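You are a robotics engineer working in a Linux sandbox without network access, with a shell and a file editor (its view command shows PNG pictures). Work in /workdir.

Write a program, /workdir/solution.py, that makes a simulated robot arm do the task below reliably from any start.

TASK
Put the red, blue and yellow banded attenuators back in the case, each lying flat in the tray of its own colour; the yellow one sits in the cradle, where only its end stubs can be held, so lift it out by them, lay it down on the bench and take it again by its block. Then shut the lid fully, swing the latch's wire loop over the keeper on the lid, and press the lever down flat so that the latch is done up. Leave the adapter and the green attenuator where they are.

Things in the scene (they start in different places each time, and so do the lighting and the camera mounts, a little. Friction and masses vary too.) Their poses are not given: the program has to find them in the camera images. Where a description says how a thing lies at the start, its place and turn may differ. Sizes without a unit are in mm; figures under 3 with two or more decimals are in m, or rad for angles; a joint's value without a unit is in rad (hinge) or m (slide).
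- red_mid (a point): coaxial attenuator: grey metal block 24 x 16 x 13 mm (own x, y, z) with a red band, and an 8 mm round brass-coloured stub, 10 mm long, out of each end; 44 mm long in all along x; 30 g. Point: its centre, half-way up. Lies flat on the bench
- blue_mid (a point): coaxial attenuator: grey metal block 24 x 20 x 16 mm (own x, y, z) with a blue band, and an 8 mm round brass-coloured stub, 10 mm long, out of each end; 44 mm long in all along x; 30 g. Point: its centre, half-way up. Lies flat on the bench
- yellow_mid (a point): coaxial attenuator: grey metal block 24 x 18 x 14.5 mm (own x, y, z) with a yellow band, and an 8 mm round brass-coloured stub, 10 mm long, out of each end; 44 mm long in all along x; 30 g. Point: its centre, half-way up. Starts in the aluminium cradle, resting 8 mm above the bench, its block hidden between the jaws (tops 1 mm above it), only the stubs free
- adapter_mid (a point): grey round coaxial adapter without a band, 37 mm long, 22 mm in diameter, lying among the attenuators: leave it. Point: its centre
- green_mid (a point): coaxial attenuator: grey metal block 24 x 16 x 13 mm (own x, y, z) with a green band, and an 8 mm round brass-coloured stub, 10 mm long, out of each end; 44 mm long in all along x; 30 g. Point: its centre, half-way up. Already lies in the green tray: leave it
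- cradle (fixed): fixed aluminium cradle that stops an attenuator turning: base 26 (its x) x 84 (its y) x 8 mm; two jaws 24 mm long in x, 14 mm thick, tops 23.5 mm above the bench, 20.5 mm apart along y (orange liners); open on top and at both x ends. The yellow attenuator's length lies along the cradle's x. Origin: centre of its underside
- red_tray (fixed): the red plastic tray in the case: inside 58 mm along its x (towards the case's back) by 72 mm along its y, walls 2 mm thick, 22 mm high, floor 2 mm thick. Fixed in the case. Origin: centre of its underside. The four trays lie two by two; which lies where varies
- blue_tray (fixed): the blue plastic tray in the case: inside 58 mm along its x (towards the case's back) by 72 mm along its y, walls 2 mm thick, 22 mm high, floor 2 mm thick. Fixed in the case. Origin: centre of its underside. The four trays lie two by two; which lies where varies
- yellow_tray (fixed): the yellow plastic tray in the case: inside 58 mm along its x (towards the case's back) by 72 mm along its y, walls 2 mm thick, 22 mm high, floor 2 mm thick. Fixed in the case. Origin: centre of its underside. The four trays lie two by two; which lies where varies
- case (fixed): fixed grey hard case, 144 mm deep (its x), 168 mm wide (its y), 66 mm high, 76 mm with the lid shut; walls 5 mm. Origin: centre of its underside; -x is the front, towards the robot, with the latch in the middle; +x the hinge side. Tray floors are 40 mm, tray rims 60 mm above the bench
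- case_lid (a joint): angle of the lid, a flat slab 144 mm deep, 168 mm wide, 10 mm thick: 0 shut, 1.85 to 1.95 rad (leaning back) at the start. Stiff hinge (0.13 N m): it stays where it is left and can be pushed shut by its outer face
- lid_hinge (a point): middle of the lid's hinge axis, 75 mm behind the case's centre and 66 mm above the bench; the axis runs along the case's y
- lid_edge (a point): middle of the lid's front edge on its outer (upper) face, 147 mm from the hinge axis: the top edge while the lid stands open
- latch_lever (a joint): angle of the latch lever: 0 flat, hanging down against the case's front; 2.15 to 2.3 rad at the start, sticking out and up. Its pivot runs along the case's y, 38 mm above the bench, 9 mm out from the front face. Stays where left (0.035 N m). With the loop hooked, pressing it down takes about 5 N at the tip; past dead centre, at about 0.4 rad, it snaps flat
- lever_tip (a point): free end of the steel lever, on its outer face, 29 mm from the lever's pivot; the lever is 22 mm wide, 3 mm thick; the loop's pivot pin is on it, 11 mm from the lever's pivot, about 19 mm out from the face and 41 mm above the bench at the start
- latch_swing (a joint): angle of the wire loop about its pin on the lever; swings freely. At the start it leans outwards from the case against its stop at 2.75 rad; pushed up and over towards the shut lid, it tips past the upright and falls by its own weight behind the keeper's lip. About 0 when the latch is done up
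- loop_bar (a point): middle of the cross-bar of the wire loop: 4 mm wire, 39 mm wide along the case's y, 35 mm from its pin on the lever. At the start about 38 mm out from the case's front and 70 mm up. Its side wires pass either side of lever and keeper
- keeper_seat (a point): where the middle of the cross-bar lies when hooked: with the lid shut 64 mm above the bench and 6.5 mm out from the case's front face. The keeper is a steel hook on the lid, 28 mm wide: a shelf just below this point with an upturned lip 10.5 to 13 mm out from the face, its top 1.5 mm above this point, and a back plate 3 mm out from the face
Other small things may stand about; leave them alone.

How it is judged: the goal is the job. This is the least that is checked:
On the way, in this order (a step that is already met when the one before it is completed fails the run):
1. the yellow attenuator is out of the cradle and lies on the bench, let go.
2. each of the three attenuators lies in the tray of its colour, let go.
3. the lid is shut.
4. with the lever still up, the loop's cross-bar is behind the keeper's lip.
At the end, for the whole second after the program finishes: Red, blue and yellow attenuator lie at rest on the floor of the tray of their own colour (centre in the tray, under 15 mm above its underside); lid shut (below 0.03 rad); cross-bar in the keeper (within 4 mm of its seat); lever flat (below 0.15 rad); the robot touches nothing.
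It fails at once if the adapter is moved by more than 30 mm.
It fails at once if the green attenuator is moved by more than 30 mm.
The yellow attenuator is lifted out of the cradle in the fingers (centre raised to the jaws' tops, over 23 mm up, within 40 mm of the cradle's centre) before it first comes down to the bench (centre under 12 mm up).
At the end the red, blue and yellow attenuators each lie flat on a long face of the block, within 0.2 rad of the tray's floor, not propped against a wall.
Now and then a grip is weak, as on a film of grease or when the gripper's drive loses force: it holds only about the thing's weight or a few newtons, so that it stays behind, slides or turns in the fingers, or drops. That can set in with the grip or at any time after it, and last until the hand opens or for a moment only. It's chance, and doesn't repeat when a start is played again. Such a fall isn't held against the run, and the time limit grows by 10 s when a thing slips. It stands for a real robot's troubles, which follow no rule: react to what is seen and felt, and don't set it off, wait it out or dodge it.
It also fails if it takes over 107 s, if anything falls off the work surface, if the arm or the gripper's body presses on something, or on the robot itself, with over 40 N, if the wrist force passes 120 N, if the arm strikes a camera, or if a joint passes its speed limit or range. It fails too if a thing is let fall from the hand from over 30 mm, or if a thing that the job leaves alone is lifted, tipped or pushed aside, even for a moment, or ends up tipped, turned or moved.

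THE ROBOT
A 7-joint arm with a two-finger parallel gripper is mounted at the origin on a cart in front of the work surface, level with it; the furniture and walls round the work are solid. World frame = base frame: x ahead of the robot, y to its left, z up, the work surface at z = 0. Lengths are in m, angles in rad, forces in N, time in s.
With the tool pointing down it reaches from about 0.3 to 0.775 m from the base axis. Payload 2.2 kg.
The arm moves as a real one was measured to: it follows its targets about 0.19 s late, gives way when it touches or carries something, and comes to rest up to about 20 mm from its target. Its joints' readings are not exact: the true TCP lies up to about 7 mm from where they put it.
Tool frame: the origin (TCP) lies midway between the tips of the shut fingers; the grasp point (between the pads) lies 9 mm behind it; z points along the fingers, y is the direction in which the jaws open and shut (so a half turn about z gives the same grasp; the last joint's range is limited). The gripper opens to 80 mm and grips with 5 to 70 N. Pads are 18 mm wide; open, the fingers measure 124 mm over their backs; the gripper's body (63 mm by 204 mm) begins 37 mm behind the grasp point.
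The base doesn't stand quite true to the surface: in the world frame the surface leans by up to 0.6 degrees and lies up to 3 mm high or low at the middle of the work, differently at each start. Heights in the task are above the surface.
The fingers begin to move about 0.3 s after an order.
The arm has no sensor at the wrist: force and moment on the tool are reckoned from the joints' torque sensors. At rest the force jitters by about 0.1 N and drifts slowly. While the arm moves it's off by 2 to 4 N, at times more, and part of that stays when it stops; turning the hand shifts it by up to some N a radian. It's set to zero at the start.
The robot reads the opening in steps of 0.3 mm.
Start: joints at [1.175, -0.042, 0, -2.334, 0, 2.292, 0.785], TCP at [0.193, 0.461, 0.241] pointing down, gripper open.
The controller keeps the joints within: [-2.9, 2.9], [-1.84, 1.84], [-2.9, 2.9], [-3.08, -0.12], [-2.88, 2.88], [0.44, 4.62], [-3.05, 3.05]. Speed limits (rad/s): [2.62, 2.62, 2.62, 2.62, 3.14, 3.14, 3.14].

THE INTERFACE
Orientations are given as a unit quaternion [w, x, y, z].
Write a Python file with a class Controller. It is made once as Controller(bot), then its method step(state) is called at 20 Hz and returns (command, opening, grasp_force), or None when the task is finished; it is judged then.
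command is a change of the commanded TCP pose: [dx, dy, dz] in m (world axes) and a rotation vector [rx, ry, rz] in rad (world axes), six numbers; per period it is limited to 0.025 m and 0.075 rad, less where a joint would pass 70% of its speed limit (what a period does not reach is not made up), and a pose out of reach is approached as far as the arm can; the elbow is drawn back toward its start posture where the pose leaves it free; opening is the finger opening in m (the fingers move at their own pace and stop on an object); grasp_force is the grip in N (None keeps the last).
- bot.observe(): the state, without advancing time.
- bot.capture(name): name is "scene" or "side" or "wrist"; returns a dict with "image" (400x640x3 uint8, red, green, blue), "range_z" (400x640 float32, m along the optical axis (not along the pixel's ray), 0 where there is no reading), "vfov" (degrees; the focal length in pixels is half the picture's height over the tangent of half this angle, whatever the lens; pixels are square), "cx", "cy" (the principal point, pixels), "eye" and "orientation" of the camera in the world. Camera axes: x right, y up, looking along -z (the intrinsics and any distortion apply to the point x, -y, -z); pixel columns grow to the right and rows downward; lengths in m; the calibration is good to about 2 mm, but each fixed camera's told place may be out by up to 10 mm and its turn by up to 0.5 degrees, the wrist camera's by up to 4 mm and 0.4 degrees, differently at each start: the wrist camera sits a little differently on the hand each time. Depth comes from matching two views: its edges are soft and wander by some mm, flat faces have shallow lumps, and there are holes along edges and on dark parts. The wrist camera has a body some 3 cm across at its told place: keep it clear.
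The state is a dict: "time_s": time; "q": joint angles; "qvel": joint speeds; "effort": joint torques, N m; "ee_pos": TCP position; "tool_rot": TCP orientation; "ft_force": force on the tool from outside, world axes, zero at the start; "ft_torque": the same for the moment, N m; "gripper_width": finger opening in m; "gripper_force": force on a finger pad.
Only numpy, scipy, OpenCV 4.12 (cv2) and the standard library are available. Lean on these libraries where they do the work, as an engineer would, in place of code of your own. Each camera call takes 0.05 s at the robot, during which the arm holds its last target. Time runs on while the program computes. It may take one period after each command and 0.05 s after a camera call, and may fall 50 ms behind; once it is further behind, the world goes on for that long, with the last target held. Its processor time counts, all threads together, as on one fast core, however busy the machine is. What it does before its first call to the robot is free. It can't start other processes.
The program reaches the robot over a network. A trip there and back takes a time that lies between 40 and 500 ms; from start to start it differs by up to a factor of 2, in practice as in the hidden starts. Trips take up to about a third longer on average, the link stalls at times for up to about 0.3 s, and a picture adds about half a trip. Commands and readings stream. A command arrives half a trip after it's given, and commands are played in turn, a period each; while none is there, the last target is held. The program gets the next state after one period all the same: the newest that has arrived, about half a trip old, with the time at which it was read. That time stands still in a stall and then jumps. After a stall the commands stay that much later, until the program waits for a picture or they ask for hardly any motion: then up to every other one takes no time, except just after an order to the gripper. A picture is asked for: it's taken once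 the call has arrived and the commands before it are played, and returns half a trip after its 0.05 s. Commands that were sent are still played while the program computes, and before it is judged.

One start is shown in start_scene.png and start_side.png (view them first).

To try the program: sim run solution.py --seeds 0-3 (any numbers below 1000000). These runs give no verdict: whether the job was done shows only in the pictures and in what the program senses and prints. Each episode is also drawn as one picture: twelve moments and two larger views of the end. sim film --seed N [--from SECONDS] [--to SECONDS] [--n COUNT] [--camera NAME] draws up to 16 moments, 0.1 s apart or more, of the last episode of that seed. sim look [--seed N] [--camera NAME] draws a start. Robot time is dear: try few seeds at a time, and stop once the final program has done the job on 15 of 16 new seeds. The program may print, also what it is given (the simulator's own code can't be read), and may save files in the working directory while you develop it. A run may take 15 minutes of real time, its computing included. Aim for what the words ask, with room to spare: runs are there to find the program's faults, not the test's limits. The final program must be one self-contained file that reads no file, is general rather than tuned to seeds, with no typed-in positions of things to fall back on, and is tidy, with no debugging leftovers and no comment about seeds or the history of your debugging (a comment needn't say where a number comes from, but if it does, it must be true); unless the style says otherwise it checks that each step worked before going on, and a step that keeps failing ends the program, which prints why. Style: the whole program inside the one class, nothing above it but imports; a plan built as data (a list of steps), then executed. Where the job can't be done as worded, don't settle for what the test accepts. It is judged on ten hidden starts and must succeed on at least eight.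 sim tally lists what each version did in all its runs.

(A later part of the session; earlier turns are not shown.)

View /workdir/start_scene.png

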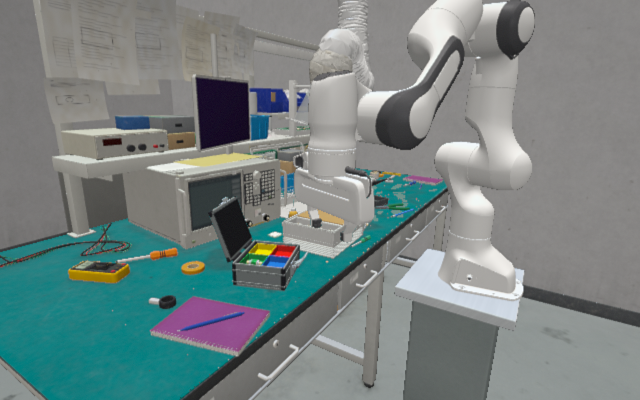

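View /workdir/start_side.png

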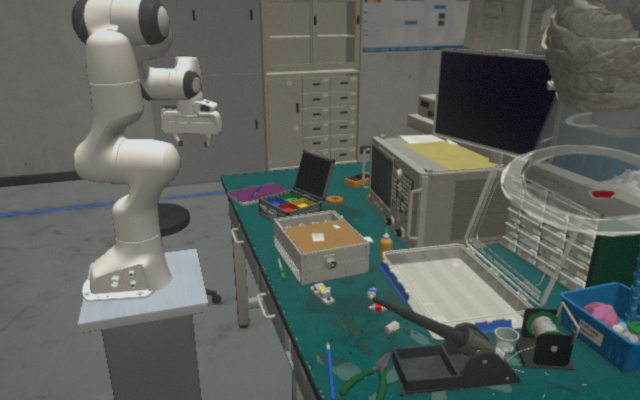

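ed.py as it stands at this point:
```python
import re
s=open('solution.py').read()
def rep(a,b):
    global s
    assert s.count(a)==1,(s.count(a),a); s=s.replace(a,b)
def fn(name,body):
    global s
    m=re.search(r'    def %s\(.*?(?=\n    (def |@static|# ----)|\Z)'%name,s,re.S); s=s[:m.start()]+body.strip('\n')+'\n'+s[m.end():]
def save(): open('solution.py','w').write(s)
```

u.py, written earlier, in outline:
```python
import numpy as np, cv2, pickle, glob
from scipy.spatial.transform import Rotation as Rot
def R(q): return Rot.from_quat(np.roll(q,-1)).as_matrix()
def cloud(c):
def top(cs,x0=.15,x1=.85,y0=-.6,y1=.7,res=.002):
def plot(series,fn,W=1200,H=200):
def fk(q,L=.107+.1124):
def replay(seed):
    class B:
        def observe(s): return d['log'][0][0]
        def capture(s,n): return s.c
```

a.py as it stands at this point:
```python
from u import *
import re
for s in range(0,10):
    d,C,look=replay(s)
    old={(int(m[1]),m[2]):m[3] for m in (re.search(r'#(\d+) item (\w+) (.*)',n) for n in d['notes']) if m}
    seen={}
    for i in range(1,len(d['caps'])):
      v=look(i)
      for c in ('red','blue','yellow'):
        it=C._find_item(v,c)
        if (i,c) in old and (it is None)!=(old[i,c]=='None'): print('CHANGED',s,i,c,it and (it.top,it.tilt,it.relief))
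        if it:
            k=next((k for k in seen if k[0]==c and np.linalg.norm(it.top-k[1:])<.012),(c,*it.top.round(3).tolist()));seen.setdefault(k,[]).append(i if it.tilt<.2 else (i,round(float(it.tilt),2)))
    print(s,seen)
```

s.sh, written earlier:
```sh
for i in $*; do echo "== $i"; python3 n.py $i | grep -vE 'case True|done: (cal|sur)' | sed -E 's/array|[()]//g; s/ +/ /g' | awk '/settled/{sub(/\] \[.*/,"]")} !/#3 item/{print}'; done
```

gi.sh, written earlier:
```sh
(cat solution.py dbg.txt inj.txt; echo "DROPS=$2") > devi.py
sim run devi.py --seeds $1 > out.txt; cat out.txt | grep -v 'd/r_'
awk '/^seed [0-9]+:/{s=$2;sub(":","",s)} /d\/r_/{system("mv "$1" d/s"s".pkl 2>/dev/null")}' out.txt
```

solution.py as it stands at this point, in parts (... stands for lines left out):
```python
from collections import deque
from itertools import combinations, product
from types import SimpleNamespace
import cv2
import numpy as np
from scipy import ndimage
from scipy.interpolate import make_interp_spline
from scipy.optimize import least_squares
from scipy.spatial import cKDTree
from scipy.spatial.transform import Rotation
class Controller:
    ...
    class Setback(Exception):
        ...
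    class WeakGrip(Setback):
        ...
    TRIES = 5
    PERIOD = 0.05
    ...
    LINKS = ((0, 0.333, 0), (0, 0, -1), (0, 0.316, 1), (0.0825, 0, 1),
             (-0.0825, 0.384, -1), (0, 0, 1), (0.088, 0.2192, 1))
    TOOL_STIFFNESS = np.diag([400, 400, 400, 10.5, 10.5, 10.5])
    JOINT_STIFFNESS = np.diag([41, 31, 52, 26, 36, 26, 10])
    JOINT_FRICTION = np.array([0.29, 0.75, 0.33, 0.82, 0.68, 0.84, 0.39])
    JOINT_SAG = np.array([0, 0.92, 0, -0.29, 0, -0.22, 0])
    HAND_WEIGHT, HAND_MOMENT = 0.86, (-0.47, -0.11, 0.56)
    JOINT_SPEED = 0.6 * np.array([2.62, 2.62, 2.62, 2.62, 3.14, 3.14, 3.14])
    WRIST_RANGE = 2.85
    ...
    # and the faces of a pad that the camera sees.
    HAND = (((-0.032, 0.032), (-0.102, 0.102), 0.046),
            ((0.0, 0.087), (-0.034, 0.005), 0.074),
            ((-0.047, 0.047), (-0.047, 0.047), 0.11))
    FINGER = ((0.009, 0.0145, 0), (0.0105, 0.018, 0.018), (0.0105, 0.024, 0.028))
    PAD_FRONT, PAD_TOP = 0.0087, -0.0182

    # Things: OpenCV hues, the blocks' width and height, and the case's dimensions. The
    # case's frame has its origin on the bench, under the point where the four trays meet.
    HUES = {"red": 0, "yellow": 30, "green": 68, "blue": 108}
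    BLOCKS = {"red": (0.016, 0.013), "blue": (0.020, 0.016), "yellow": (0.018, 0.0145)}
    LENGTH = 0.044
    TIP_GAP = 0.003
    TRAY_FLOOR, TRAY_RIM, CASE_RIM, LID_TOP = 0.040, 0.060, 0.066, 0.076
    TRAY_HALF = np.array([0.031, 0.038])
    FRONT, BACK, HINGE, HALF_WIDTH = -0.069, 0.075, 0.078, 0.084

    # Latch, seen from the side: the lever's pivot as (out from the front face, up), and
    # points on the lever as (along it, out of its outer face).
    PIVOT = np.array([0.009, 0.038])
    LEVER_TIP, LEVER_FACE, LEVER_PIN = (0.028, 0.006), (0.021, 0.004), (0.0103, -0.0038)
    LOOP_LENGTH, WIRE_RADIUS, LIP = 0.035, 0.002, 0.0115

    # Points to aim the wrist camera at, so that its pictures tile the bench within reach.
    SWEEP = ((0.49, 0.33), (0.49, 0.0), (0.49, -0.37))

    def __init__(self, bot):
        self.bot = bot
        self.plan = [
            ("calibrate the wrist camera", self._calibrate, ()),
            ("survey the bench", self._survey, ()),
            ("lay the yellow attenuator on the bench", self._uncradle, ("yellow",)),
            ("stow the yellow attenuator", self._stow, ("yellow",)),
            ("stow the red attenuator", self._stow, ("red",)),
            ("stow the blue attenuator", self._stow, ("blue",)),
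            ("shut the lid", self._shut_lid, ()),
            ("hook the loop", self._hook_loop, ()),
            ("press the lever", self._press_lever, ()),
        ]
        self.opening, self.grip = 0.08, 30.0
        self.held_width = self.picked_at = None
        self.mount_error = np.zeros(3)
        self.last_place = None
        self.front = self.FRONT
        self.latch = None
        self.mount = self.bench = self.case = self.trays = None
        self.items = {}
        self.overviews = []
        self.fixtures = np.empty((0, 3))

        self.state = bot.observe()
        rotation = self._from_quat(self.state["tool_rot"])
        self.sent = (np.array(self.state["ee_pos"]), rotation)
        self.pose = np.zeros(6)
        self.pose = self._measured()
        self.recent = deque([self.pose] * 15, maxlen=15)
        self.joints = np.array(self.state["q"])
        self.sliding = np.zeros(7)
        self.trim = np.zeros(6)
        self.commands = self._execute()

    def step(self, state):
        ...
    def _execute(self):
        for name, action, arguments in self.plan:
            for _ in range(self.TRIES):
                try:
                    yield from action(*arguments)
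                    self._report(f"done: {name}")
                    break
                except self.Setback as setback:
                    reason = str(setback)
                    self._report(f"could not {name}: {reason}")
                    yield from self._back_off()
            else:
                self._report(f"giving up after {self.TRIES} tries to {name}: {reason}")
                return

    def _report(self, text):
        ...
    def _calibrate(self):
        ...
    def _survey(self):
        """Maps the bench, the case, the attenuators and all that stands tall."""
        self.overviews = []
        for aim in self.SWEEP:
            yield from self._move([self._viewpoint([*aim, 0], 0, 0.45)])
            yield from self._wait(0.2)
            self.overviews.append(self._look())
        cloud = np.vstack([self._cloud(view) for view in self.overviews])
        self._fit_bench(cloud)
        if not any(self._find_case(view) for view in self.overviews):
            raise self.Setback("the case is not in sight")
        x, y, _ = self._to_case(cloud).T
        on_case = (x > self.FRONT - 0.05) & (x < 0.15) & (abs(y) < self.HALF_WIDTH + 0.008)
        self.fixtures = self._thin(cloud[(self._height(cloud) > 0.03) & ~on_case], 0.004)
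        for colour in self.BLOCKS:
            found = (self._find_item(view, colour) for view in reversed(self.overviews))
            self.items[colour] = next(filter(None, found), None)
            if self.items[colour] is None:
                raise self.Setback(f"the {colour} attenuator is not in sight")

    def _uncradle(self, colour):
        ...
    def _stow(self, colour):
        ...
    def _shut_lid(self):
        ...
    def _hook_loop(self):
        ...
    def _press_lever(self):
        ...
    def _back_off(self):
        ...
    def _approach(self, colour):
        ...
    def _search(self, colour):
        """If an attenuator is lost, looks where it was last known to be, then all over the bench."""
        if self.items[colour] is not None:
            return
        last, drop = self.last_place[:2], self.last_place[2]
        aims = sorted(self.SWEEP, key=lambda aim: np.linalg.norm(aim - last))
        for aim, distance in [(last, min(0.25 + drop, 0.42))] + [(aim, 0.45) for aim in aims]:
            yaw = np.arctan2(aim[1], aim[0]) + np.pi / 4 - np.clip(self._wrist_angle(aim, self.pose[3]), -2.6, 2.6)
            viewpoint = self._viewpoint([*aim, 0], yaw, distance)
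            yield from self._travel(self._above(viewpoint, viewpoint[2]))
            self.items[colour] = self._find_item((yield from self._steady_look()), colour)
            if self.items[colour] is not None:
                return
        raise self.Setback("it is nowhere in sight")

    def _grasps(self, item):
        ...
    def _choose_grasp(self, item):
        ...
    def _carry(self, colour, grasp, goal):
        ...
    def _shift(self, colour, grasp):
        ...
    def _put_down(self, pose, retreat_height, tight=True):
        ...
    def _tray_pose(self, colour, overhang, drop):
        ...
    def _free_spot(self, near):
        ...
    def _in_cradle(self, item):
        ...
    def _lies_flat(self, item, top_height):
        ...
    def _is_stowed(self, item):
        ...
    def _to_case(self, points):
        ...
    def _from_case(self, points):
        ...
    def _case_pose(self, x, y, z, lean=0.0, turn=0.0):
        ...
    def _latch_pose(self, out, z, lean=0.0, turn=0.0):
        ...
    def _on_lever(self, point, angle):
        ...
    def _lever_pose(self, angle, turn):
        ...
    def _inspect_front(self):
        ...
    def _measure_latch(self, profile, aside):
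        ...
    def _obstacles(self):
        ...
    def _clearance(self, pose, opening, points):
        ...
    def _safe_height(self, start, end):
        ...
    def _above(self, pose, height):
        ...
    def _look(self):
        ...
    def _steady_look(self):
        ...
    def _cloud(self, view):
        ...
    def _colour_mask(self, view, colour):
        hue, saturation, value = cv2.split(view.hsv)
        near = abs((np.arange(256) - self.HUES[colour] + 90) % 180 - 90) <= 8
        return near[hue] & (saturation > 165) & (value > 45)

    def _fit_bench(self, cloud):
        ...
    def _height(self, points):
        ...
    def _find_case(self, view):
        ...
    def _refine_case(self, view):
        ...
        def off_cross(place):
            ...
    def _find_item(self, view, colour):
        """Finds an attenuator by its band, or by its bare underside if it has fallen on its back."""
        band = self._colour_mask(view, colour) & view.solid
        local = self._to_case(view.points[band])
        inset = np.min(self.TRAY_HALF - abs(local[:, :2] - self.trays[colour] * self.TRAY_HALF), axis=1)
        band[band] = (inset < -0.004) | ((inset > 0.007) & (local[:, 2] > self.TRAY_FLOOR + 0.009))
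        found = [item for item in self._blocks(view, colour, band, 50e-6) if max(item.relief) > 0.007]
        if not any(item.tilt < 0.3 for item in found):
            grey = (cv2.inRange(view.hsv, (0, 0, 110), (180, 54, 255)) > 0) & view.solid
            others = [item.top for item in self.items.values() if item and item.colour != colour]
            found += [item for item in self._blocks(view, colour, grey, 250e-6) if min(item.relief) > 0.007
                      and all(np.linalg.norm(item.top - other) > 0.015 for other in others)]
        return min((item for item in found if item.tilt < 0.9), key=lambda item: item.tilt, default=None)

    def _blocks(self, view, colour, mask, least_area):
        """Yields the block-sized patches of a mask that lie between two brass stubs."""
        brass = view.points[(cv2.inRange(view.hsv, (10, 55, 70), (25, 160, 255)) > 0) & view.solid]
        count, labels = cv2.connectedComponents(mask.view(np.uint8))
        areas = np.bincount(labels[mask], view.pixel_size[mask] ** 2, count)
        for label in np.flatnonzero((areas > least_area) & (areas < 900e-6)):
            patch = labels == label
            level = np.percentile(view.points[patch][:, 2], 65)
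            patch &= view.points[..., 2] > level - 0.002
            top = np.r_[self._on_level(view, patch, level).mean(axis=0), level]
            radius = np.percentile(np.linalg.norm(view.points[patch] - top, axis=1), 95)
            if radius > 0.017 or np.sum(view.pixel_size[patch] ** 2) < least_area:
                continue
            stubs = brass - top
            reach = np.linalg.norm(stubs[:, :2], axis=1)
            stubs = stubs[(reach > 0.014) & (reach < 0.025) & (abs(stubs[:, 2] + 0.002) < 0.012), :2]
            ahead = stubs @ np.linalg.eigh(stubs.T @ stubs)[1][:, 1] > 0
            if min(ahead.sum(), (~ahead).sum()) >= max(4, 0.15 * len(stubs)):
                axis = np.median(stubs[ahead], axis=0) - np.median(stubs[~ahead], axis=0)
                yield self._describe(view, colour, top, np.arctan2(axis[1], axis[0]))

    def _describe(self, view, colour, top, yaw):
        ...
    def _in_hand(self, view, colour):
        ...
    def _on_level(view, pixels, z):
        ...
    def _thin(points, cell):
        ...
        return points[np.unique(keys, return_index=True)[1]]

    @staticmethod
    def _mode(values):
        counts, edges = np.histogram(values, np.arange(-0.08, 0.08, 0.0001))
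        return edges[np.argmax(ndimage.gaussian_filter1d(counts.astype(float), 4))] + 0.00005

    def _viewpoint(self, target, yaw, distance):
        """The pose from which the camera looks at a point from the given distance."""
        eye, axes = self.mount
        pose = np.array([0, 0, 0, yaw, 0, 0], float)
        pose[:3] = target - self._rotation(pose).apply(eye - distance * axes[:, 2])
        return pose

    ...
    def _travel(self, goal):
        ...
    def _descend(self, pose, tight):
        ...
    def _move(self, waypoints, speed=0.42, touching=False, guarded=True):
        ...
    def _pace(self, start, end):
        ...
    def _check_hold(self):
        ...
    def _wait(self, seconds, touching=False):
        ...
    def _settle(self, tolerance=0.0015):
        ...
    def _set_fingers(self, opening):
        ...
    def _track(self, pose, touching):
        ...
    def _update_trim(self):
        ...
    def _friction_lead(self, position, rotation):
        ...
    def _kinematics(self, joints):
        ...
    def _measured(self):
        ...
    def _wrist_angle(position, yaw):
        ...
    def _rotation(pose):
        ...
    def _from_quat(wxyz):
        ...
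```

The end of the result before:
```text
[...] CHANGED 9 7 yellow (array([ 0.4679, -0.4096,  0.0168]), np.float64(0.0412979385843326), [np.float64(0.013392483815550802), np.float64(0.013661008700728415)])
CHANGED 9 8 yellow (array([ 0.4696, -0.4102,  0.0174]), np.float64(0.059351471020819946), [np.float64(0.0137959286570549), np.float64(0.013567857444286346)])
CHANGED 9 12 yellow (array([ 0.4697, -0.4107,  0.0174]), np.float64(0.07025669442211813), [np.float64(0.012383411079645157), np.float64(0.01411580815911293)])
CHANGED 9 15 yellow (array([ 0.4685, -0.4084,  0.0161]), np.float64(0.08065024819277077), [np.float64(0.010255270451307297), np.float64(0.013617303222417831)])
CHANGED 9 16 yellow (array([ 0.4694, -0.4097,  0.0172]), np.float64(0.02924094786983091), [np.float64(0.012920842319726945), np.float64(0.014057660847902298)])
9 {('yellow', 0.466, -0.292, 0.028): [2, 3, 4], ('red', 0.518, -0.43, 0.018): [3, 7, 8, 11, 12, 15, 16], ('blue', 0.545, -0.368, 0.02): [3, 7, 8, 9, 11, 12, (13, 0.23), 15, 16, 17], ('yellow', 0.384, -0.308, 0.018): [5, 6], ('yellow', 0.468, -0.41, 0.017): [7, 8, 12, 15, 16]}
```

```bash
cd /workdir; cat > e8.py <<'E'
from ed import *
rep('''            found += [item for item in self._blocks(view, colour, grey, 250e-6) if min(item.relief) > 0.007
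''','''            found += [item for item in self._blocks(view, colour, grey, 250e-6)
                      if min(item.relief) > 0.007 and item.tilt < 0.2
''')
rep('''            if min(ahead.sum(), (~ahead).sum()) >= max(4, 0.15 * len(stubs)):
                axis = np.median(stubs[ahead], axis=0) - np.median(stubs[~ahead], axis=0)
                yield self._describe(view, colour, top, np.arctan2(axis[1], axis[0]))
''','''            if min(ahead.sum(), (~ahead).sum()) < 2:
                continue
            head, tail = np.median(stubs[ahead], axis=0), np.median(stubs[~ahead], axis=0)
            if np.linalg.norm(head + tail) / 2 < 0.006:
                yield self._describe(view, colour, top, np.arctan2(*(head - tail)[::-1]))
''')
save()
E
python3 e8.py; cat > b.py <<'E'
from u import *
ims=[]
for s in range(0,10):
    d,C,look=replay(s);v=look(3);row=[]
    for c in ('red','blue','yellow'):
        it=C._find_item(v,c)
        r=v.points-it.top;al=r[...,:2]@[np.cos(it.yaw),np.sin(it.yaw)];re=np.linalg.norm(r[...,:2],axis=2)
        br=(cv2.inRange(v.hsv,(10,55,70),(25,160,255))>0)&(re>.014)&(re<.025);k=br&v.solid&(abs(r[...,2]+.002)<.012)
        b2=(cv2.inRange(v.hsv,(10,50,70),(30,160,255))>0)&(re>.014)&(re<.025)
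        print(s,c,[(int((m&(al>0)).sum()),int((m&(al<0)).sum())) for m in (k,br,b2)],np.median(v.hsv[b2],0),np.array(it.relief))
        y,x=np.unravel_index(np.argmin(np.linalg.norm(r,axis=2)),re.shape);im=d['caps'][3]['image'][...,::-1];row.append(cv2.resize(im[y-35:y+35,x-35:x+35],(140,140)))
    ims.append(np.vstack(row))
cv2.imwrite('v.png',np.hstack(ims))
E
python3 b.py
```

```text
0 red [(55, 64), (55, 64), (60, 71)] [ 23.  92. 211.] [0.0132 0.0134]
0 blue [(60, 54), (60, 54), (72, 62)] [ 23.  92. 210.] [0.0161 0.0163]
0 yellow [(26, 87), (36, 94), (41, 104)] [ 22.  92. 182.] [0.0229 0.0145]
1 red [(59, 70), (59, 70), (65, 84)] [ 23.  98. 224.] [0.013  0.0132]
1 blue [(68, 78), (68, 78), (74, 86)] [ 23.  97. 231.] [0.0167 0.0158]
1 yellow [(28, 96), (40, 109), (42, 113)] [ 21.  99. 221.] [0.0232 0.0145]
2 red [(37, 66), (37, 66), (49, 70)] [ 23.  90. 219.] [0.0127 0.0117]
2 blue [(40, 67), (40, 67), (45, 75)] [ 22.  94. 205.] [0.0164 0.0114]
2 yellow [(25, 82), (28, 84), (32, 88)] [ 22.  92. 195.] [0.0239 0.0145]
3 red [(61, 63), (61, 63), (71, 73)] [ 24.   91.  222.5] [0.0125 0.0131]
3 blue [(51, 62), (51, 64), (59, 73)] [ 24.  91. 227.] [0.0167 0.0152]
3 yellow [(26, 90), (28, 90), (36, 96)] [ 22.   90.5 195.5] [0.0235 0.0051]
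4 red [(61, 56), (61, 56), (70, 63)] [ 24.  88. 223.] [0.013  0.0136]
4 blue [(46, 61), (46, 61), (54, 65)] [ 24.  88. 223.] [0.0167 0.0159]
4 yellow [(41, 83), (44, 93), (48, 100)] [ 22.  91. 198.] [0.0235 0.0079]
5 red [(59, 73), (59, 73), (67, 78)] [ 24.  86. 228.] [0.0131 0.0137]
5 blue [(55, 48), (56, 48), (65, 56)] [ 24.  88. 225.] [0.0172 0.0174]
Traceback (most recent call last):
  File "/workdir/b.py", line 7, in <module>
    r=v.points-it.top;al=r[...,:2]@[np.cos(it.yaw),np.sin(it.yaw)];re=np.linalg.norm(r[...,:2],axis=2)
               ^^^^^^
AttributeError: 'NoneType' object has no attribute 'top'
```

```bash
cd /workdir; cat > c.py <<'E'
from u import *
d,C,look=replay(5);v=look(3);m=C._colour_mask(v,'yellow')&v.solid
for it in C._blocks(v,'yellow',m,50e-6): print(it.top,it.tilt,it.relief)
for s in range(10):
    d,C,look=replay(s);v=look(1);L=C._to_case(v.points)
    print(s,{c:np.median(v.hsv[(abs(L[...,:2]-C.trays[c]*C.TRAY_HALF)<.025).all(2)&v.solid],0).astype(int).tolist() for c in C.trays})
E
python3 c.py
```

```text
0 {'red': [2, 255, 236], 'yellow': [28, 255, 249], 'green': [70, 230, 173], 'blue': [107, 235, 218]}
1 {'red': [2, 255, 253], 'yellow': [29, 255, 255], 'green': [63, 173, 203], 'blue': [107, 213, 236]}
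2 {'red': [0, 255, 222], 'yellow': [27, 255, 247], 'green': [70, 231, 168], 'blue': [108, 226, 211]}
3 {'red': [2, 255, 238], 'yellow': [28, 255, 251], 'green': [70, 239, 202], 'blue': [107, 228, 207]}
4 {'red': [3, 238, 254], 'yellow': [30, 255, 254], 'green': [66, 179, 237], 'blue': [105, 187, 252]}
5 {'red': [3, 220, 254], 'yellow': [30, 255, 254], 'green': [71, 223, 244], 'blue': [104, 209, 253]}
6 {'red': [1, 255, 253], 'yellow': [30, 255, 254], 'green': [71, 231, 225], 'blue': [107, 215, 247]}
7 {'red': [3, 255, 253], 'yellow': [30, 255, 251], 'green': [72, 242, 236], 'blue': [106, 218, 252]}
8 {'red': [4, 249, 253], 'yellow': [30, 255, 253], 'green': [69, 217, 224], 'blue': [107, 212, 225]}
9 {'red': [2, 220, 250], 'yellow': [29, 255, 253], 'green': [66, 175, 233], 'blue': [109, 189, 240]}
```

```bash
cd /workdir; cat > c.py <<'E'
from u import *
rows=[]
for s in (5,4,9,1,7):
    d,C,look=replay(s);v=look(3);t=C._find_item(look(4),'yellow').top
    y,x=np.unravel_index(np.argmin(np.linalg.norm(v.points-t,axis=2)),(400,640));sl=np.s_[y-30:y+30,x-30:x+30]
    im=d['caps'][3]['image'][sl][...,::-1];m=np.dstack([v.solid*120,(cv2.inRange(v.hsv,(10,55,70),(25,160,255))),C._colour_mask(v,'yellow')*255])[sl].astype(np.uint8)
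    rows.append(cv2.resize(np.vstack([im,m]),None,fx=4.5,fy=4.5,interpolation=0))
cv2.imwrite('v.png',np.hstack(rows))
E
python3 c.py
```

View /workdir/v.png

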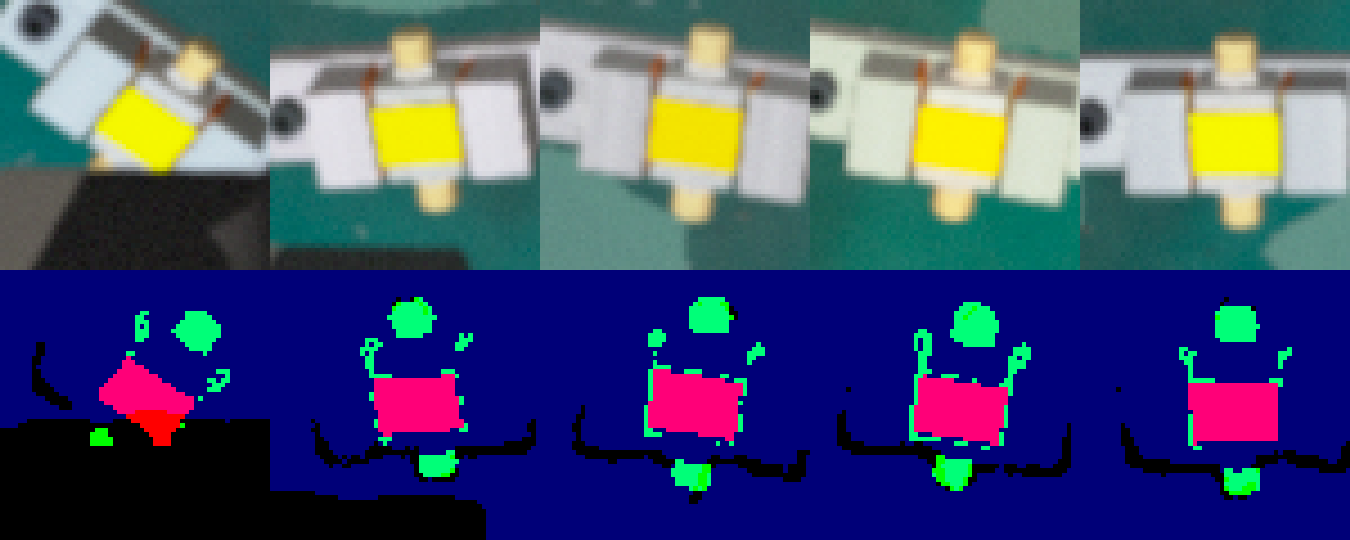

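```bash
cd /workdir; cat > e9.py <<'E'
from ed import *
rep('''    # Things: OpenCV hues, the blocks' width and height, and the case's dimensions. The
    # case's frame has its origin on the bench, under the point where the four trays meet.
    HUES = {"red": 0, "yellow": 30, "green": 68, "blue": 108}
''','''    # Colours, in OpenCV's HSV: (hue, tolerance, least saturation), and plain ranges for the metals.
    HUES = {"red": (0, 9, 150), "yellow": (30, 8, 165), "green": (66, 11, 125), "blue": (108, 10, 135)}
    BRASS, GREY = ((10, 50, 70), (29, 160, 255)), ((0, 0, 110), (180, 49, 255))

    # Things: the blocks' width and height, and the case's dimensions. The case's frame
    # has its origin on the bench, under the point where the four trays meet.
''')
rep('''        near = abs((np.arange(256) - self.HUES[colour] + 90) % 180 - 90) <= 8
        return near[hue] & (saturation > 165)''','''        centre, tolerance, least = self.HUES[colour]
        near = abs((np.arange(256) - centre + 90) % 180 - 90) <= tolerance
        return near[hue] & (saturation > least)''')
rep("(0, 0, 110), (180, 54, 255)","*self.GREY")
rep("(10, 55, 70), (25, 160, 255)","*self.BRASS")
rep("SWEEP = ((0.49, 0.33), (0.49, 0.0), (0.49, -0.37))","SWEEP = np.array([(0.47, 0.33), (0.47, 0.0), (0.46, -0.37)])\n    SWEEP_DISTANCE = 0.48")
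rep('''        for aim in self.SWEEP:
            yield from self._move([self._viewpoint([*aim, 0], 0, 0.45)])''','''        for aim in self._sweep():
            yield from self._move([self._viewpoint([*aim, 0], 0, self.SWEEP_DISTANCE)])''')
rep("sorted(self.SWEEP,","sorted(self._sweep(),")
rep("(aim, 0.45) for","(aim, self.SWEEP_DISTANCE) for")
rep('''    def _viewpoint(''','''    def _sweep(self):
        """The points to look at, moved on each try so that what was hidden comes into sight."""
        return self.SWEEP + 0.035 * (self.attempt > 0) * np.array([np.cos(2 * self.attempt), np.sin(2 * self.attempt)])

    def _viewpoint(''')
rep('''            for _ in range(self.TRIES):
''','''            for attempt in range(self.TRIES):
                self.attempt = attempt
''')
rep("        self.opening, self.grip =","        self.attempt = 0\n        self.opening, self.grip =")
save()
E
python3 e9.py; python3 a.py | cut -c1-700; sh gi.sh 8-9 "dict(yellow=-.27,red=.9,blue=.94)"; sh s.sh 8 9 | grep -v settled
```

```text
0 {('yellow', 0.388, -0.293, 0.026): [2, 3, 4], ('red', 0.511, -0.427, 0.017): [3, 9], ('blue', 0.536, -0.361, 0.02): [3, 5, 9, 10, 14], ('yellow', 0.467, -0.309, 0.019): [5, 6], ('yellow', 0.488, 0.199, 0.061): [8, 12, 13, 17, 18], ('red', 0.45, -0.371, 0.017): [10, 11], ('red', 0.535, 0.288, 0.06): [13, 17, 18], ('blue', 0.478, -0.323, 0.021): [15, 16], ('blue', 0.548, 0.21, 0.063): [18]}
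1 {('blue', 0.544, -0.28, 0.022): [2, 3, 5, 13, 16], ('yellow', 0.421, -0.315, 0.029): [2, 3, 4, 5, 6], ('red', 0.507, -0.45, 0.019): [3, 7, 8, 11], ('yellow', 0.479, -0.381, 0.018): [7, 8], ('yellow', 0.477, 0.265, 0.058): [10, 14, 15, 19, 20], ('red', 0.479, -0.383, 0.018): [12, 13], ('red', 0.435, 0.331, 0.056): [15, 19, 20], ('blue', 0.477, -0.377, 0.02): [17, 18], ('blue', 0.487, 0.363, 0.059): [20]}
2 {('blue', 0.48, -0.216, 0.019): [2, 3, 6, 12], ('red', 0.469, -0.35, 0.014): [3, 5, 9], ('yellow', 0.364, -0.342, 0.024): [3, 4], ('yellow', 0.436, -0.295, 0.015): [5, 6], ('yellow', 0.463, 0.307, 0.059): [8, 11, 15, 16], ('red', 0.4, 0.293, 0.057): [11, 15, 16], ('blue', 0.433, -0.292, 0.016): [13, 14], ('blue', 0.446, 0.382, 0.061): [16]}
3 {('red', 0.537, -0.278, 0.016): [2, 3, 5, 11], ('blue', 0.513, -0.408, 0.018): [3, 5, 11, 16], ('yellow', 0.36, -0.317, 0.024): [3, 4, 5, 6], ('yellow', 0.422, -0.356, 0.014): [7, 8], ('yellow', 0.474, 0.281, 0.056): [10, 14, 15, 17, 18], ('red', 0.458, -0.309, 0.013): [12, 13], ('red', 0.442, 0.351, 0.054): [15, 18], ('blue', 0.383, 0.326, 0.057): [18]}
4 {('yellow', 0.397, -0.258, 0.03): [2, 3, 4], ('red', 0.533, -0.38, 0.02): [3, 9], ('blue', 0.468, -0.437, 0.024): [3, 6, 12], ('yellow', 0.465, -0.304, 0.021): [5, 6], ('yellow', 0.509, 0.308, 0.06): [8, 11, 16], ('red', 0.463, 0.22, 0.058): [11, 15, 16], ('blue', 0.462, -0.365, 0.023): [13, 14], ('blue', 0.447, 0.295, 0.061): [16]}
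CHANGED 5 3 yellow None
5 {('red', 0.573, -0.247, 0.016): [2, 3, 9], ('yellow', 0.378, -0.235, 0.025): [2, 4], ('blue', 0.517, -0.44, 0.017): [3, 12], ('yellow', 0.413, -0.303, 0.014): [5, 6], ('yellow', 0.439, 0.384, 0.06): [8, 10, 11, 13, 14], ('red', 0.521, 0.327, 0.058): [11, 14], ('blue', 0.46, 0.309, 0.061): [14]}
6 {('yellow', 0.376, -0.321, 0.029): [2, 3, 4], ('red', 0.502, -0.407, 0.018): [3, 9], ('blue', 0.561, -0.284, 0.019): [3, 12], ('yellow', 0.444, -0.334, 0.02): [5, 6], ('yellow', 0.486, 0.411, 0.06): [8, 13, 14], ('red', 0.45, 0.317, 0.059): [11, 13, 14], ('blue', 0.511, 0.337, 0.062): [14]}
7 {('red', 0.545, -0.253, 0.018): [2, 3, 9], ('blue', 0.523, -0.374, 0.019): [3, (4, 0.76), 12, 13, 14], ('yellow', 0.452, -0.325, 0.026): [3, 4], ('yellow', 0.374, -0.299, 0.016): [5, 6], ('yellow', 0.542, 0.251, 0.062): [8, 10, 11, 15, 16], ('red', 0.457, 0.307, 0.06): [11, 15, 16], ('blue', 0.521, 0.325, 0.064): [16]}
CHANGED 8 7 yellow (array([ 0.4387, -0.2883,  0.0156]), np.float64(0.013041831963270025), [np.float64(0.014462746679782867), np.float64(0.014125503599643707)])
CHANGED 8 8 yellow (array([ 0.4396, -0.289 ,  0.0151]), np.float64(0.08931737068023225), [np.float64(0.01461939476430416), np.float64(0.014433002099394798)])
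CHANGED 8 11 yellow (array([ 0.4391, -0.2862,  0.0161]), np.float64(0.037845241868489525), [np.float64(0.014531398564577101), np.float64(0.01411188468337059)])
CHANGED 8 12 yellow (array([ 0.4393, -0.2893,  0.0151]), np.float64(0.012067312188388392), [np.float64(0.014337666518986224), np.float64(0.014361073262989521)])
8 {('red', 0.554, -0.244, 0.017): [2, 3, 7, 8, 9, 11, 12], ('yellow', 0.391, -0.283, 0.027): [2, 3, 4], ('blue', 0.518, -0.425, 0.02): [3, 7, 8, 12, 13], ('yellow', 0.465, -0.303, 0.017): [5, 6, 15, 16], ('yellow', 0.439, -0.288, 0.016): [7, 8, 9, 10, 11, 12, 13, 14], ('blue', 0.436, -0.288, 0.017): [9, 10, 11, 14], ('red', 0.439, -0.286, 0.017): [10, 13, 14], ('red', 0.462, -0.314, 0.017): [15, 16], ('blue', 0.462, -0.314, 0.017): [15, 16]}
CHANGED 9 7 yellow (array([ 0.4679, -0.4096,  0.0168]), np.float64(0.04129793858433263), [np.float64(0.011444707214832307), np.float64(0.013497717678546906)])
CHANGED 9 8 yellow (array([ 0.4696, -0.4102,  0.0174]), np.float64(0.05935147102081997), [np.float64(0.013809674978256225), np.float64(0.01388966739177704)])
CHANGED 9 12 yellow (array([ 0.4697, -0.4107,  0.0174]), np.float64(0.07025669442211824), [np.float64(0.01259092018008232), np.float64(0.014262240380048752)])
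CHANGED 9 15 yellow (array([ 0.4685, -0.4083,  0.0161]), np.float64(0.08404765267652017), [np.float64(0.010260504484176636), np.float64(0.01362253725528717)])
CHANGED 9 16 yellow (array([ 0.4694, -0.4097,  0.0172]), np.float64(0.02924094786983097), [np.float64(0.012930390238761903), np.float64(0.014067208766937256)])
9 {('yellow', 0.466, -0.292, 0.028): [2, 3, 4], ('red', 0.518, -0.43, 0.018): [3, 7, 8, 11, 12, 15, 16], ('blue', 0.545, -0.368, 0.02): [3, 7, 8, 9, 11, 12, (13, 0.23), 15, 16, 17], ('yellow', 0.384, -0.308, 0.018): [5, 6], ('yellow', 0.468, -0.41, 0.017): [7, 8, 12, 15, 16]}
seed 8: ran (77.56 s, 0.08 s of it while the program computed)
  peaks (forces smoothed over 0.04 s; joint_speed as a share of its limit): {'wrist_N': 3.48, 'joint_speed': 0.59}
  printed:
     20.2 s  could not stow the yellow attenuator: it slipped out of the fingers
     27.8 s  could not stow the yellow attenuator: it slipped out of the fingers
     53.7 s  could not stow the red attenuator: it slipped out of the fingers
     65.1 s  could not stow the red attenuator: it slipped out of the fingers
     69.4 s  could not stow the red attenuator: it is not where it was last seen
     72.3 s  could not stow the red attenuator: it is not where it was last seen
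     75.4 s  could not stow the red attenuator: it is not where it was last seen
     76.1 s  giving up after 5 tries to stow the red attenuator: it is not where it was last seen
seed 9: ran (30.82 s, 0.47 s of it while the program computed)
  peaks (forces smoothed over 0.04 s; joint_speed as a share of its limit): {'wrist_N': 3.19, 'joint_speed': 0.48}
  printed:
     20.9 s  could not stow the yellow attenuator: it slipped out of the fingers
     24.8 s  could not stow the yellow attenuator: there is no room for the hand round it
     26.0 s  could not stow the yellow attenuator: there is no room for the hand round it
     27.4 s  could not stow the yellow attenuator: there is no room for the hand round it
     28.6 s  could not stow the yellow attenuator: there is no room for the hand round it
     29.4 s  giving up after 5 tries to stow the yellow attenuator: there is no room for the hand round it
seed 8 drawn, picture: /workdir/pics/film_24_8.png
seed 9 drawn, picture: /workdir/pics/film_24_9.png
2 run
== 8
 5.2 #3 grasp [ 0.3948 -0.2844 0.0132 1.4814 0. 0. ] 0.062 False room 0.0200
 7.2 #4 item yellow [ 0.3952, -0.2809, 0.0253], 2.989, 'tilt 0.02 h 0.0225', True, [-0.3862, -0.463 , -0.0148]
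 7.2 #4 grasp [ 0.3952 -0.2809 0.0138 1.4179 0. 0. ] 0.062 False room 0.0200
 14.5 #5 item yellow [ 0.4571, -0.3115, 0.0174], 2.842, 'tilt 0.03 h 0.0143', False, [-0.3458, -0.5188, -0.0227]
 14.5 #5 done: lay the yellow attenuator on the bench
 14.5 #5 grasp [ 0.4571 -0.3115 0.0059 2.8425 0. 0. ] 0.036 True room 0.0200
 16.7 #6 item yellow [ 0.4563, -0.3121, 0.0172], 2.838, 'tilt 0.02 h 0.0141', False, [-0.3468, -0.519 , -0.023 ]
 16.7 #6 grasp [ 0.4563 -0.3121 0.0057 2.8378 0. 0. ] 0.036 True room 0.0200
 20.2 #6 could not stow the yellow attenuator: it slipped out of the fingers
 21.6 #7 item yellow [ 0.4563, -0.3145, 0.0171], 2.826, 'tilt 0.04 h 0.0140', False, [-0.3478, -0.5211, -0.023 ]
 21.6 #7 grasp [ 0.4563 -0.3145 0.0056 2.8257 0. 0. ] 0.036 True room 0.0200
 22.8 #8 item yellow [ 0.4565, -0.314 , 0.0175], 2.826, 'tilt 0.02 h 0.0144', False, [-0.3474, -0.5208, -0.0227]
 22.8 #8 grasp [ 0.4565 -0.314 0.006 2.8257 0. 0. ] 0.036 True room 0.0200
 26.6 #8 INJECT yellow [ 0.462 -0.2615 0.1882 2.8932 -0. 0. ]
 27.8 #8 could not stow the yellow attenuator: it slipped out of the fingers
 29.8 #9 item yellow [ 0.5526, -0.3358, 0.0163], 3.046, 'tilt 0.03 h 0.0130', False, [-0.2725, -0.5849, -0.0238]
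 29.8 #9 grasp [ 0.5526 -0.3358 0.0073 3.0463 -0.25 0.1 ] 0.036 True room 0.0024
 31.5 #10 item yellow [ 0.555 , -0.3332, 0.0183], 3.063, 'tilt 0.02 h 0.0150', False, [-0.2692, -0.5837, -0.0218]
 31.5 #10 grasp [ 0.555 -0.3332 0.0068 3.0633 0. 0. ] 0.036 True room 0.0059
 39.1 #11 in hand [0.0005 0.0054]
 45.0 #12 item yellow [0.5205, 0.3103, 0.0566], -2.729, 'tilt 0.05 h 0.0574', False, [ 0.0002, -0.0018, 0.0158]
 45.0 #12 done: stow the yellow attenuator
 45.0 #12 grasp [ 0.5575 -0.2458 0.0031 -1.5069 0. 0.1 ] 0.034 True room 0.0052
 50.2 #13 item red [ 0.5562, -0.2401, 0.016 ], 1.62, 'tilt 0.01 h 0.0133', False, [-0.2286, -0.5797, -0.0248]
 50.2 #13 grasp [ 0.5562 -0.2401 0.007 -1.5218 0. 0.1 ] 0.034 True room 0.0081
 53.7 #13 could not stow the red attenuator: it slipped out of the fingers
 54.8 #14 item red [ 0.5623, -0.2415, 0.0153], 1.609, 'tilt 0.02 h 0.0126', False, [-0.2238, -0.5838, -0.0255]
 54.8 #14 grasp [ 0.5623 -0.2415 0.0063 -1.5327 0. 0.1 ] 0.034 True room 0.0078
 55.9 #15 item red [ 0.5631, -0.2402, 0.0158], 1.606, 'tilt 0.03 h 0.0131', False, [-0.2226, -0.583 , -0.025 ]
 55.9 #15 grasp [ 0.5631 -0.2402 0.0068 -1.5354 0. 0.1 ] 0.034 True room 0.0070
 63.7 #15 INJECT red [ 0.5017 0.2371 0.2006 2.4513 -0. 0.0229]
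 65.1 #15 could not stow the red attenuator: it slipped out of the fingers
 66.7 #16 item red [0.4618, 0.2966, 0.0536], 2.85, 'tilt 0.00 h 0.0544', True, [-0.058 , -0.0621, 0.0127]
 66.7 #16 grasp [ 0.4618 0.2966 0.0456 1.2791 0.3 -0.06 ] 0.054 False room 0.0051
 69.4 #17 item red None
 69.4 #17 could not stow the red attenuator: it is not where it was last seen
 71.0 #18 item red [0.4604, 0.2982, 0.054 ], 2.852, 'tilt 0.02 h 0.0548', True, [-0.0585, -0.0601, 0.0132]
 71.0 #18 grasp [0.4604 0.2982 0.0448 1.2814 0.3 0. ] 0.062 False room 0.0042
 72.3 #19 item red None
 72.3 #19 could not stow the red attenuator: it is not where it was last seen
 74.0 #20 item red [0.4602, 0.2982, 0.054 ], 2.845, 'tilt 0.00 h 0.0548', True, [-0.0587, -0.0599, 0.0131]
 74.0 #20 grasp [0.4602 0.2982 0.0448 1.2745 0.3 0. ] 0.062 False room 0.0044
 75.4 #21 item red None
 75.4 #21 could not stow the red attenuator: it is not where it was last seen
 76.1 #21 giving up after 5 tries to stow the red attenuator: it is not where it was last seen
[-0.0027 -0.0016 0. ] [ 0.0007 -0.0064 0.0008] 9076
== 9
 5.0 #3 grasp [ 0.469 -0.2949 0.0137 1.4162 0. 0. ] 0.062 False room 0.0200
 7.0 #4 item yellow [ 0.4677, -0.2902, 0.026 ], 2.979, 'tilt 0.02 h 0.0224', True, [-0.3249, -0.4949, -0.0148]
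 7.0 #4 grasp [ 0.4677 -0.2902 0.0145 1.4077 0. 0. ] 0.062 False room 0.0200
 14.1 #5 item yellow [ 0.3858, -0.3058, 0.0182], 2.747, 'tilt 0.01 h 0.0146', False, [-0.4047, -0.4707, -0.0227]
 14.1 #5 done: lay the yellow attenuator on the bench
 14.1 #5 grasp [ 0.3858 -0.3058 0.0067 2.7468 0. 0. ] 0.036 True room 0.0200
 16.1 #6 item yellow [ 0.3847, -0.3071, 0.018 ], 2.759, 'tilt 0.01 h 0.0145', False, [-0.4063, -0.4712, -0.0228]
 16.1 #6 grasp [ 0.3847 -0.3071 0.0065 2.7587 0. 0. ] 0.036 True room 0.0200
 19.8 #6 INJECT yellow [ 0.3966 -0.2558 0.1889 2.832 0. 0. ]
 20.9 #6 could not stow the yellow attenuator: it slipped out of the fingers
 22.8 #7 item yellow [ 0.5189, -0.5079, 0.0179], 3.12, 'tilt 0.11 h 0.0123', False, [-0.3808, -0.7114, -0.0229]
 22.8 #7 grasp [ 0.5189 -0.5079 0.0084 1.5493 0.3 0.06 ] 0.062 False room -0.0206
 24.8 #8 item yellow [ 0.5256, -0.5051, 0.0193], 3.104, 'tilt 0.00 h 0.0137', False, [-0.3735, -0.7121, -0.0215]
 24.8 #8 grasp [ 0.5256 -0.5051 0.0098 1.5331 0.3 0.06 ] 0.062 False room -0.0171
 24.8 #8 could not stow the yellow attenuator: there is no room for the hand round it
 25.5 #8 grasp [ 0.5256 -0.5051 0.0098 1.5331 0.3 0.06 ] 0.062 False room -0.0171
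 26.0 #9 item yellow [ 0.5259, -0.505 , 0.0192], 3.097, 'tilt 0.05 h 0.0136', False, [-0.3732, -0.7121, -0.0216]
 26.0 #9 grasp [ 0.5259 -0.505 0.0097 1.5261 0.3 0.06 ] 0.062 False room -0.0165
 26.0 #9 could not stow the yellow attenuator: there is no room for the hand round it
 26.8 #9 grasp [ 0.5259 -0.505 0.0097 1.5261 0.3 0.06 ] 0.062 False room -0.0165
 27.4 #10 item yellow [ 0.526 , -0.5051, 0.0194], 3.132, 'tilt 0.06 h 0.0138', False, [-0.3732, -0.7123, -0.0215]
 27.4 #10 grasp [ 0.526 -0.5051 0.0099 1.5607 0.3 0.06 ] 0.062 False room -0.0169
 27.4 #10 could not stow the yellow attenuator: there is no room for the hand round it
 28.1 #10 grasp [ 0.526 -0.5051 0.0099 1.5607 0.3 0.06 ] 0.062 False room -0.0169
 28.6 #11 item yellow [ 0.5261, -0.505 , 0.0191], 3.119, 'tilt 0.04 h 0.0135', False, [-0.373 , -0.7122, -0.0217]
 28.6 #11 grasp [ 0.5261 -0.505 0.0096 1.5487 0.3 0.06 ] 0.062 False room -0.0167
 28.6 #11 could not stow the yellow attenuator: there is no room for the hand round it
 29.4 #11 giving up after 5 tries to stow the yellow attenuator: there is no room for the hand round it
[ 0.0004 -0.0008 0.0007] [ 0.0029 -0.0083 -0.0001] 8680
```

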